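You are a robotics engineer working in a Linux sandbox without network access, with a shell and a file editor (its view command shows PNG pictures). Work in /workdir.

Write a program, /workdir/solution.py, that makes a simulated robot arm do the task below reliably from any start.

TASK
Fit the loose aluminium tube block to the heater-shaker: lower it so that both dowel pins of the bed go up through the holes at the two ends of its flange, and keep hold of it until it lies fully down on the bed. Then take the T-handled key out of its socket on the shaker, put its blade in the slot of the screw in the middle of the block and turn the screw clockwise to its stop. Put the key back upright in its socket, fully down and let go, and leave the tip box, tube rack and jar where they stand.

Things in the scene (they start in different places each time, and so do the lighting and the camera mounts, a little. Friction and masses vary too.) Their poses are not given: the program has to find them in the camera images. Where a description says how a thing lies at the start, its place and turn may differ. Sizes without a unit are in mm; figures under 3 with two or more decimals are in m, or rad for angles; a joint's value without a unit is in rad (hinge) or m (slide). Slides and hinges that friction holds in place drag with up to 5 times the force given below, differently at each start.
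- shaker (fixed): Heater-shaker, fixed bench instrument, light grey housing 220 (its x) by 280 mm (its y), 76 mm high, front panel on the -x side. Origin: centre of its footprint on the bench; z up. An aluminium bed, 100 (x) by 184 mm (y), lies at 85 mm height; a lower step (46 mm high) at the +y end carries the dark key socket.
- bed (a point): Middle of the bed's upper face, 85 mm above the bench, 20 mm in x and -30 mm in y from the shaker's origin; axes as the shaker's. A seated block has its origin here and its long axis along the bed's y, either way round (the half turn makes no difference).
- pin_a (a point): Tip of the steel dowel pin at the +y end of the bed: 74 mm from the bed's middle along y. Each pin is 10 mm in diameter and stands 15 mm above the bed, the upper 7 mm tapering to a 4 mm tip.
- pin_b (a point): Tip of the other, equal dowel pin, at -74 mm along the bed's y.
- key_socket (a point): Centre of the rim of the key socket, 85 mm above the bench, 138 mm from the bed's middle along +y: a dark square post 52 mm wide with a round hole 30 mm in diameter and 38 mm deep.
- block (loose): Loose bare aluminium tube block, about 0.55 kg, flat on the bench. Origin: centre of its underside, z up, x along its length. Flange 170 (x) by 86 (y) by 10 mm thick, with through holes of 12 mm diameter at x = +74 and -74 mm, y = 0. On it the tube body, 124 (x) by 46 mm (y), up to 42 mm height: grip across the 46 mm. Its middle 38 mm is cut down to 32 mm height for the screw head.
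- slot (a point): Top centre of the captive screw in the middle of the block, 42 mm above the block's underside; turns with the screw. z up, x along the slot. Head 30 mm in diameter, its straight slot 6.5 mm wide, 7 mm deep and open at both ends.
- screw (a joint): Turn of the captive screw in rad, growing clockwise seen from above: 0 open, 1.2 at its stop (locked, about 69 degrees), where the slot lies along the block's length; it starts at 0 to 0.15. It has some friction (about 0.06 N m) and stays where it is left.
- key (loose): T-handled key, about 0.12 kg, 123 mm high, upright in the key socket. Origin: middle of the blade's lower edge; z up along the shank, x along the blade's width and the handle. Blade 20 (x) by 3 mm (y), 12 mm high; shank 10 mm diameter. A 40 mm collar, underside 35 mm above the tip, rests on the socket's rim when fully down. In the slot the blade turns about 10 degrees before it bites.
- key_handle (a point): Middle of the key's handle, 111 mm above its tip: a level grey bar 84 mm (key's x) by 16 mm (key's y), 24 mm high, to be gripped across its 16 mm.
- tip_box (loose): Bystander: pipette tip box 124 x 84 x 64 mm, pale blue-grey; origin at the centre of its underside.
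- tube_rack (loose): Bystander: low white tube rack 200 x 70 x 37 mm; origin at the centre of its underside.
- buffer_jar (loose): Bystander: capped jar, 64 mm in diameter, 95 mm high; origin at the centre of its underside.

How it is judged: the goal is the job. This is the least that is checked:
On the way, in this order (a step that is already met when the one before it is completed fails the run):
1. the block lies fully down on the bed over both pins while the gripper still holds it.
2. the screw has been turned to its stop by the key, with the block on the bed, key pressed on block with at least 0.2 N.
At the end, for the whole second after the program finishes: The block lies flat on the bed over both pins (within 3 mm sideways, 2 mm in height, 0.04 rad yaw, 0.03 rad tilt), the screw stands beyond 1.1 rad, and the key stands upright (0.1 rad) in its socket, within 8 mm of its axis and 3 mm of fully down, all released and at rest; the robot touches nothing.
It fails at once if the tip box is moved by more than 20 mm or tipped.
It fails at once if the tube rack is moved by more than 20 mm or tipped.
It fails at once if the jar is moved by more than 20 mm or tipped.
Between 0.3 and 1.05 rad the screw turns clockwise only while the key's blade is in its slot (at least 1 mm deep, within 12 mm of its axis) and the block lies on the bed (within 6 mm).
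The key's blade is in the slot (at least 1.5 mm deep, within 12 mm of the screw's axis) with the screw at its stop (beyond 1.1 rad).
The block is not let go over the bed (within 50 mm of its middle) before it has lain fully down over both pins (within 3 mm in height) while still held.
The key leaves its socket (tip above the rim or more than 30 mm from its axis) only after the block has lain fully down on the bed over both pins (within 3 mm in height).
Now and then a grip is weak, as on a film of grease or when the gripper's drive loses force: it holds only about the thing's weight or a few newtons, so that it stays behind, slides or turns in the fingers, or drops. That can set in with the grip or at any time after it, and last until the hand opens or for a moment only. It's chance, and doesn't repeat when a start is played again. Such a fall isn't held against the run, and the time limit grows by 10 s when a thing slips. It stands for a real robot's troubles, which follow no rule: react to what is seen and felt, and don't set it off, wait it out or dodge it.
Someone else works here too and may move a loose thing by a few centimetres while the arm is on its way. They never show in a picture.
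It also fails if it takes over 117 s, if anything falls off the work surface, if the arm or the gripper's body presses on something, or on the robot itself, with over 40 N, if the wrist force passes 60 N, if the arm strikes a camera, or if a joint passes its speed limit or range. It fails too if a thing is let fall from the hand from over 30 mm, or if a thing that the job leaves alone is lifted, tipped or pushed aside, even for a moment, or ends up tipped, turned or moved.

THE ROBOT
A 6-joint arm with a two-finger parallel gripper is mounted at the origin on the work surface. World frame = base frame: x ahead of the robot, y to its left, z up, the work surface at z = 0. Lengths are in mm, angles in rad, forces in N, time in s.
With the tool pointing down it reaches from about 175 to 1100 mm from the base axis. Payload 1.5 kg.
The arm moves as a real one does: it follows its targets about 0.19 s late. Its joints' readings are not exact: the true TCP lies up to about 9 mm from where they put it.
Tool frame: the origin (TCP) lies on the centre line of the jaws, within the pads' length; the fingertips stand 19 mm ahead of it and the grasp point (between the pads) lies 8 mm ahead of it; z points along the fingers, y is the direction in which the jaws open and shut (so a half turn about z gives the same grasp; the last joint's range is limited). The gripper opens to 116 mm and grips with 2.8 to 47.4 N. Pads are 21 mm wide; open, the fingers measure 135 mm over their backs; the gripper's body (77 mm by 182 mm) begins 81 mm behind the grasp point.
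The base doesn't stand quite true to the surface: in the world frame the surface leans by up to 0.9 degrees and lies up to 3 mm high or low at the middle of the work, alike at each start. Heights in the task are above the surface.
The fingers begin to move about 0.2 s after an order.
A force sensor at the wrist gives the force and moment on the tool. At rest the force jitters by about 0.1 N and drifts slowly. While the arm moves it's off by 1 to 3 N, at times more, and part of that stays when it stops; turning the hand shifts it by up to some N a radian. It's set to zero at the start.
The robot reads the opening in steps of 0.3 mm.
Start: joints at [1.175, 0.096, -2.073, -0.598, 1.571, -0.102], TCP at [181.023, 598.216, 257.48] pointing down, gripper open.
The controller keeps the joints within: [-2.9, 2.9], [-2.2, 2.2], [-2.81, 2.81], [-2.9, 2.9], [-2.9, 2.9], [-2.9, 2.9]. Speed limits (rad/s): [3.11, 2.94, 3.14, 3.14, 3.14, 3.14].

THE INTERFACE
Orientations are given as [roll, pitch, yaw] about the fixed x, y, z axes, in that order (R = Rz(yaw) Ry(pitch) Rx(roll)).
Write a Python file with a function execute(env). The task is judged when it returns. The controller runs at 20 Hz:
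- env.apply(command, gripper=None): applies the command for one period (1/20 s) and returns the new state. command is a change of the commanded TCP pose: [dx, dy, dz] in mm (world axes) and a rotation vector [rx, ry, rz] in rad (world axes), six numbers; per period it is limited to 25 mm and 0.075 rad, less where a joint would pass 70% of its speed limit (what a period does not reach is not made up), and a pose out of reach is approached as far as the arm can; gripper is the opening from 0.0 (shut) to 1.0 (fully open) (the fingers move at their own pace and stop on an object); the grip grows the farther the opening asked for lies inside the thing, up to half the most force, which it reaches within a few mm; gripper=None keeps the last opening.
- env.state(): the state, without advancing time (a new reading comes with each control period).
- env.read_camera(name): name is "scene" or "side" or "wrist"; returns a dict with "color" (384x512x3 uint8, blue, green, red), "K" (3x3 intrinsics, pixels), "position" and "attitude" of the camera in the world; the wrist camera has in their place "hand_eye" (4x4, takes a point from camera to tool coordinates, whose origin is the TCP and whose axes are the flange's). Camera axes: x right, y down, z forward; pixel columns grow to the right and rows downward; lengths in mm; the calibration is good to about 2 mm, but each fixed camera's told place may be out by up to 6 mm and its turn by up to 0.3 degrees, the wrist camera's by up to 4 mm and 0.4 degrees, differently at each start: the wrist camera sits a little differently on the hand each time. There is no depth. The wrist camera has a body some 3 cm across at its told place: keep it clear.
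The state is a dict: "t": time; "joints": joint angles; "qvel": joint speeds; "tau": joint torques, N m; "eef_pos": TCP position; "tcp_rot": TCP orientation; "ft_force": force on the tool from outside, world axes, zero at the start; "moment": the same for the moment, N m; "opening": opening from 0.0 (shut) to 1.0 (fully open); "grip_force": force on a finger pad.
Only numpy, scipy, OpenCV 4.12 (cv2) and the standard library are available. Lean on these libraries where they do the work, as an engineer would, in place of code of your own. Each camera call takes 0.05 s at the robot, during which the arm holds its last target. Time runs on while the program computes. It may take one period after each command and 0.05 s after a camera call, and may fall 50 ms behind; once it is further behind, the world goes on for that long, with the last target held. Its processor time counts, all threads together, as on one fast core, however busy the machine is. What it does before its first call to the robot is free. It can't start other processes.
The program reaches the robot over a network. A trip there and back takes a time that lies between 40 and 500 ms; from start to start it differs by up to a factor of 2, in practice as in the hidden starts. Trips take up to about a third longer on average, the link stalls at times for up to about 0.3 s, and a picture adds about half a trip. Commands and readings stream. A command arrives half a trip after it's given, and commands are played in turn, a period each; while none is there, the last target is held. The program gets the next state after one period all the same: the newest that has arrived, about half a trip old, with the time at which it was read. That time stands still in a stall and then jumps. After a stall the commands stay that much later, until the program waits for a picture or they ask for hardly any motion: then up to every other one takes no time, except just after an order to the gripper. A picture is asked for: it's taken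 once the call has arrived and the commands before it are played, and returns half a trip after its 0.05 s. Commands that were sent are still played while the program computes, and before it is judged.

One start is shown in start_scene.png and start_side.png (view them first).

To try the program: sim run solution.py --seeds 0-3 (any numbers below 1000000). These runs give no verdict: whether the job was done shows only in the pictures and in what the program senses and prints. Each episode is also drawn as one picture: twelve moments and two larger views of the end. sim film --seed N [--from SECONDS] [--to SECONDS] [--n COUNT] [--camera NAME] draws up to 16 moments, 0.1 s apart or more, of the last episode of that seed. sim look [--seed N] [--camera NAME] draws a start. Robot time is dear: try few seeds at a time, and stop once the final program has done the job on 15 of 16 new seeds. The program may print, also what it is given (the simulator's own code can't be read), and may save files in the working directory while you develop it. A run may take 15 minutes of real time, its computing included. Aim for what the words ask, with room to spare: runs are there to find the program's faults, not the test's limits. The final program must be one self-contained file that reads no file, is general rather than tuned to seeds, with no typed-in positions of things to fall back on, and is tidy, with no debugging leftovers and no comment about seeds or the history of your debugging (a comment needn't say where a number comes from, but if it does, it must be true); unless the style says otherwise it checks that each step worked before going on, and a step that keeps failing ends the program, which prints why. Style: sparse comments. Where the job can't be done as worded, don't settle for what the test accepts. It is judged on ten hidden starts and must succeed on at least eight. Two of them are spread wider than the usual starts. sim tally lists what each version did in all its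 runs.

View /workdir/start_scene.png

View /workdir/start_side.png

```bash
cd /workdir; ls -la; sim --help; nproc; python3 --version
```

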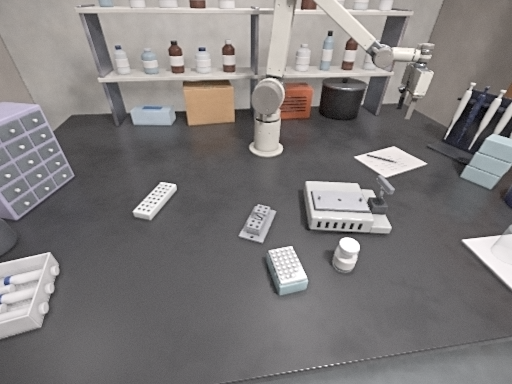

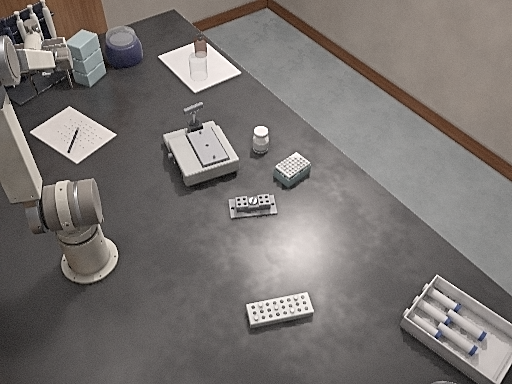

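```text
total 584
drwxr-xr-x  3 agent agent   4096 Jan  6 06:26 .
drwxr-xr-x 23 root  root    4096 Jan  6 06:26 ..
drwxr-xr-x  2 agent agent   4096 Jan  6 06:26 pics
-rw-r--r--  1 agent agent 272237 Jan  1  1970 start_scene.png
-rw-r--r--  1 agent agent 308557 Jan  1  1970 start_side.png
usage: sim [-h] {run,look,film,tally} ...

positional arguments:
  {run,look,film,tally}

options:
  -h, --help            show this help message and exit
4
Python 3.13.15
```

```bash
cd /workdir; sim run --help; sim look --help; sim film --help; sim tally; ls pics; python3 -c "import scipy,cv2,numpy;print(scipy.__version__,numpy.__version__)"; pip list 2>/dev/null
```

```text
usage: sim run [-h] [--seeds SEEDS] [--film] program

positional arguments:
  program

options:
  -h, --help     show this help message and exit
  --seeds SEEDS
  --film
usage: sim look [-h] [--seed SEED] [--camera CAMERA]

options:
  -h, --help       show this help message and exit
  --seed SEED
  --camera CAMERA
usage: sim film [-h] [--seed SEED] [--from START] [--to STOP] [--n N]
                [--camera CAMERA]

options:
  -h, --help       show this help message and exit
  --seed SEED
  --from START
  --to STOP
  --n N
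  --camera CAMERA
no runs yet
1.16.1 2.3.5
```

```bash
cd /workdir; for s in 0 1 2 3; do sim look --seed $s; done; sim look --seed 0 --camera wrist; ls pics
```

```text
picture: /workdir/pics/look_1.png
picture: /workdir/pics/look_2.png
picture: /workdir/pics/look_3.png
picture: /workdir/pics/look_4.png
picture: /workdir/pics/look_5.png
look_1.png
look_2.png
look_3.png
look_4.png
look_5.png
```

```bash
cd /workdir; python3 -c "
import cv2,numpy as np
im=[cv2.imread(f'pics/look_{i}.png') for i in range(1,6)]
print([i.shape for i in im])"
```

View /workdir/pics/look_1.png

View /workdir/pics/look_5.png

```text
[(384, 512, 3), (384, 512, 3), (384, 512, 3), (384, 512, 3), (384, 512, 3)]
```

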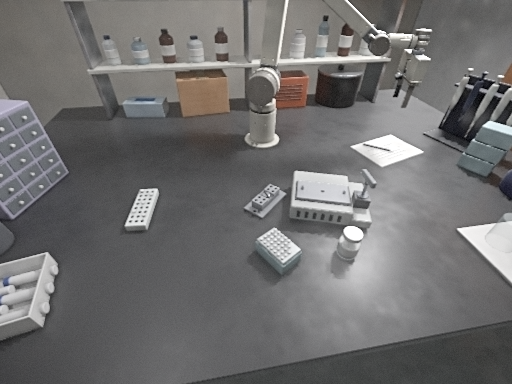

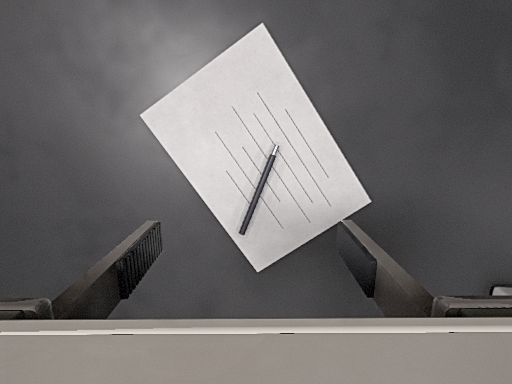

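```bash
cd /workdir; for s in 4 5 6 7 8 9 10 11; do sim look --seed $s; done >/dev/null; for s in 0 1 2 3 4 5 ; do sim look --seed $s --camera side; done > /dev/null; python3 -c "
import cv2,numpy as np
im=[cv2.imread(f'pics/look_{i}.png') for i in [1,2,3,4,6,7,8,9,10,11,12,13]]
cv2.imwrite('m1.png',np.vstack([np.hstack(im[i:i+3]) for i in range(0,12,3)]))
im=[cv2.imread(f'pics/look_{i}.png') for i in range(14,20)]
cv2.imwrite('m2.png',np.vstack([np.hstack(im[i:i+3]) for i in range(0,6,3)]))
"
```

View /workdir/m1.png

View /workdir/m2.png

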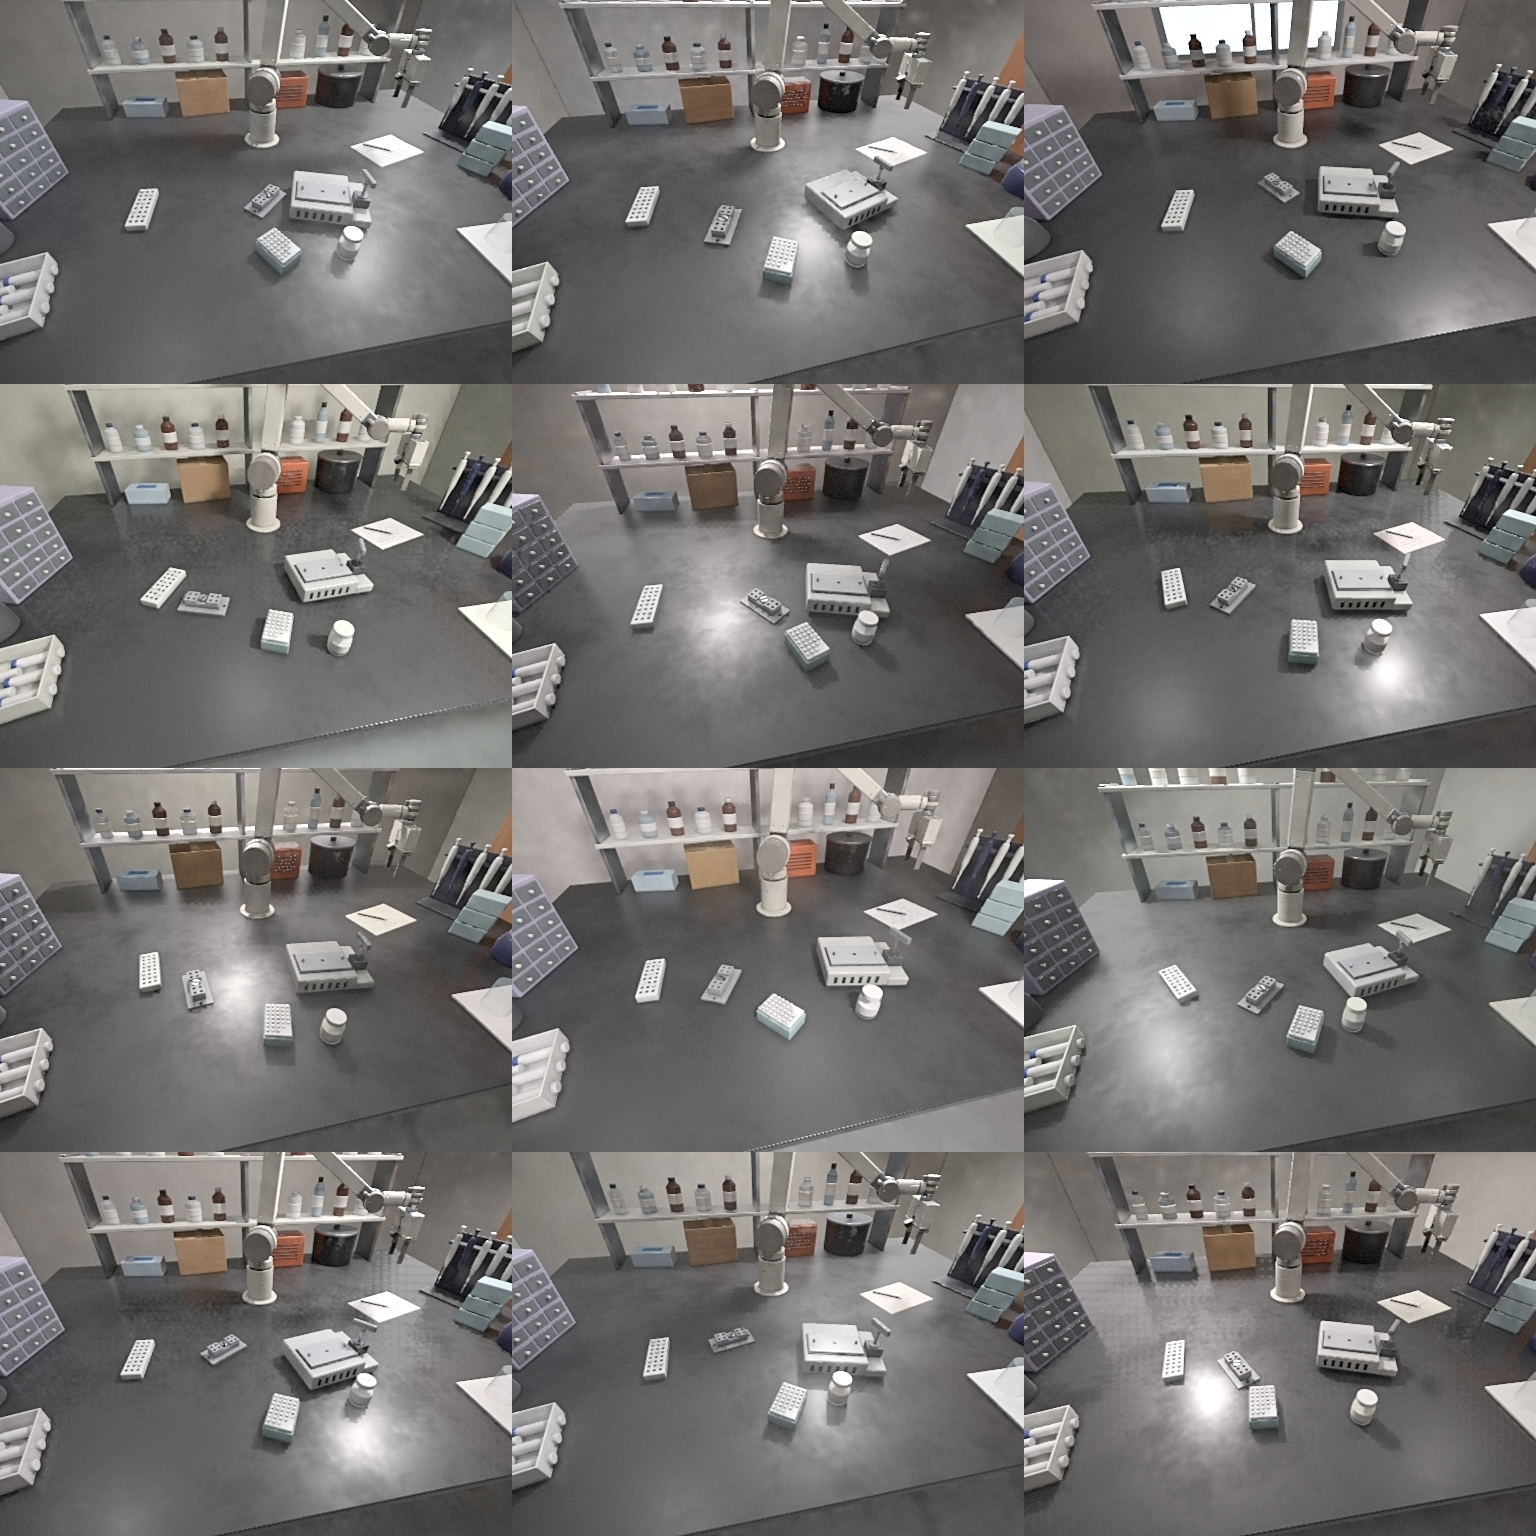

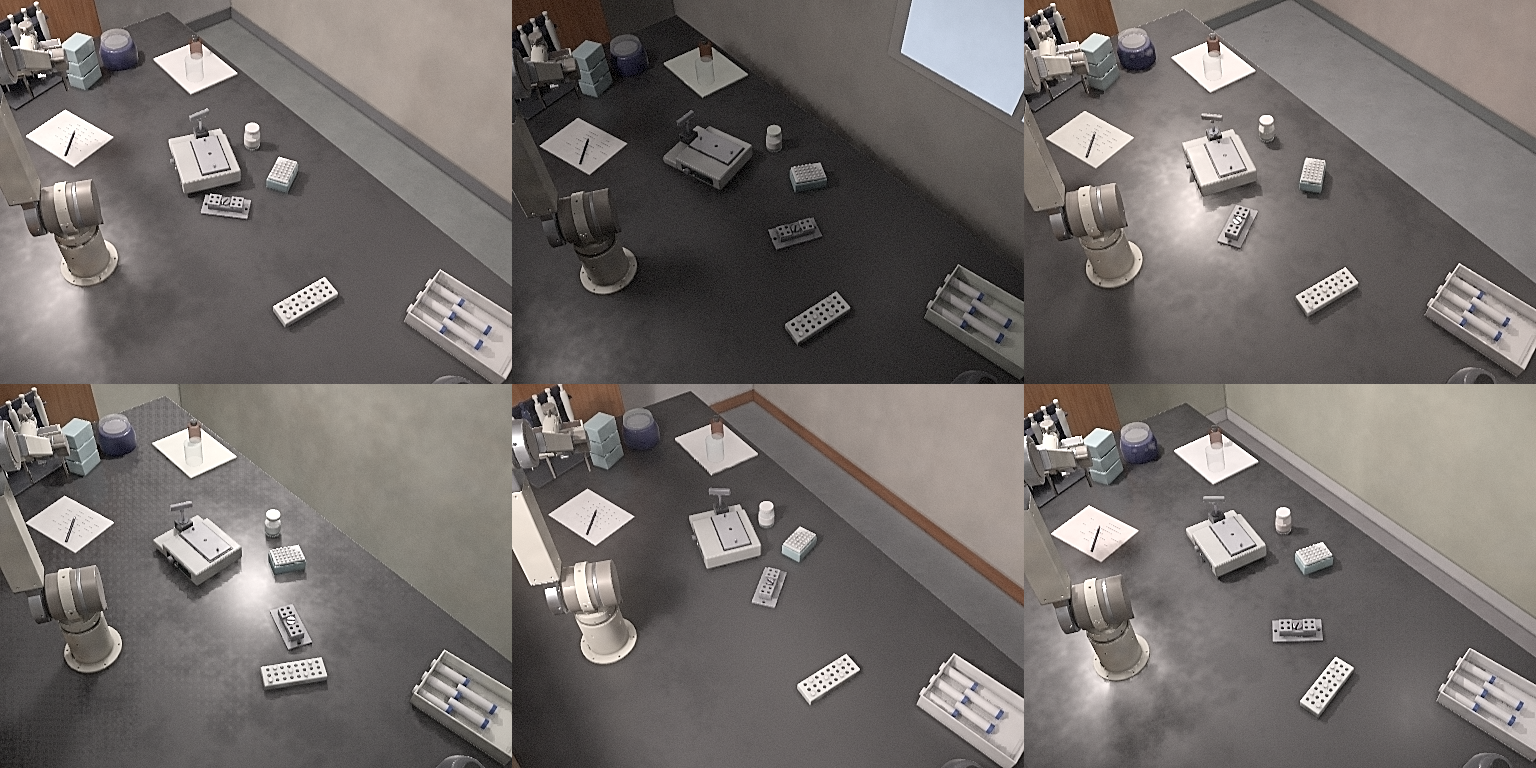

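```bash
cd /workdir; mkdir -p dev data; cat > dev/p0.py <<'E'
import numpy as np, pickle, time
def execute(env):
    np.set_printoptions(precision=3,suppress=True)
    s=env.state(); print(s)
    for n in ['scene','side','wrist']:
        c=env.read_camera(n); print(n,{k:v for k,v in c.items() if k!='color'}, env.state()['t'])
    for i in range(5):
        s=env.apply([0]*6); print(s['t'])
    print(env.__dict__.keys() if hasattr(env,'__dict__') else '')
E
sed -i '$d' dev/p0.py; time sim run dev/p0.py --seeds 0
```

```text
seed 0: ran (4.09 s)
  peaks (forces smoothed over 0.04 s; joint_speed as a share of its limit): {'wrist_N': 0.02, 'joint_speed': 0.0}
  printed:
    {'t': 0.0, 'joints': array([ 1.174,  0.096, -2.074, -0.597,  1.571, -0.103]), 'qvel': array([ 0.001, -0.   , -0.001, -0.001, -0.002, -0.   ]), 'tau': array([  0.1  , -20.563,  20.83 ,  -2.409,  -0.009,   0.016]), 'eef_pos': array([180.863, 597.807, 256.703]), 'tcp_rot': array([-3.141,  0.002,  1.277]), 'ft_force': array([0., 0., 0.]), 'moment': array([-0.   , -0.001,  0.001]), 'grip_force': 0.0, 'opening': 1.000086192035856}
    scene {'K': array([[254.793,   0.   , 253.158],
           [  0.   , 254.793, 192.748],
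           [  0.   ,   0.   ,   1.   ]]), 'position': array([1222.025, -259.026,  685.555]), 'attitude': array([-2.273, -0.012,  1.404])} 0.5083
    side {'K': array([[498.628,   0.   , 253.49 ],
           [  0.   , 498.628, 189.77 ],
           [  0.   ,   0.   ,   1.   ]]), 'position': array([ -135.117, -1058.25 ,  1398.306]), 'attitude': array([-2.414, -0.004, -0.652])} 1.325
    wrist {'K': array([[284.952,   0.   , 256.785],
           [  0.   , 284.952, 192.328],
           [  0.   ,   0.   ,   1.   ]]), 'hand_eye': array([[   0.001,   -0.972,   -0.237,   69.106],
           [   1.   ,    0.001,   -0.   ,    5.945],
           [   0.   ,   -0.237,    0.972, -161.232],
           [   0.   ,    0.   ,    0.   ,    1.   ]])} 2.0083
    2.0333
    2.075
    2.125
    2.175
    2.325
seed 0 drawn, picture: /workdir/pics/film_1_0.png
1 run

real	0m11.055s
user	0m0.078s
sys	0m0.020s
```

```bash
cd /workdir; cat > dev/bp.py <<'E'
import numpy as np
from scipy.spatial.transform import Rotation as Ro
def bp(u,v,z,f=254.793,c=(253.158,192.748),p=(1222.025,-259.026,685.555),a=(-2.273,-0.012,1.404)):
    d=Ro.from_euler('xyz',a).apply([(u-c[0])/f,(v-c[1])/f,1]);p=np.array(p)
    return (p+d*(z-p[2])/d[2]).round()
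print('bed',bp(322,191,85),'pins',bp(303,189,95),bp(341,191,95),'key',bp(369,178,165),'block',bp(266,195,42),bp(255,213,10),bp(279,192,10))
print('tip',bp(278,245,64),'jar',bp(352,233,95),'rack',bp(143,207,37))
for u,v in [(205,215),(197,215),(253,184),(218,186),(214,215)]: print(bp(u,v,42))
E
python3 dev/bp.py
```

```text
bed [552. 119.  85.] pins [542.  48.  95.] [574. 182.  95.] key [599. 255. 165.] block [494. -78.  42.] [ 553. -131.   10.] [447. -12.  10.]
tip [753. -96.  64.] jar [768. 130.  95.] rack [ 486. -537.   37.]
[ 567. -314.   42.]
[ 563. -341.   42.]
[ 419. -117.   42.]
[ 410. -258.   42.]
[ 572. -282.   42.]
```

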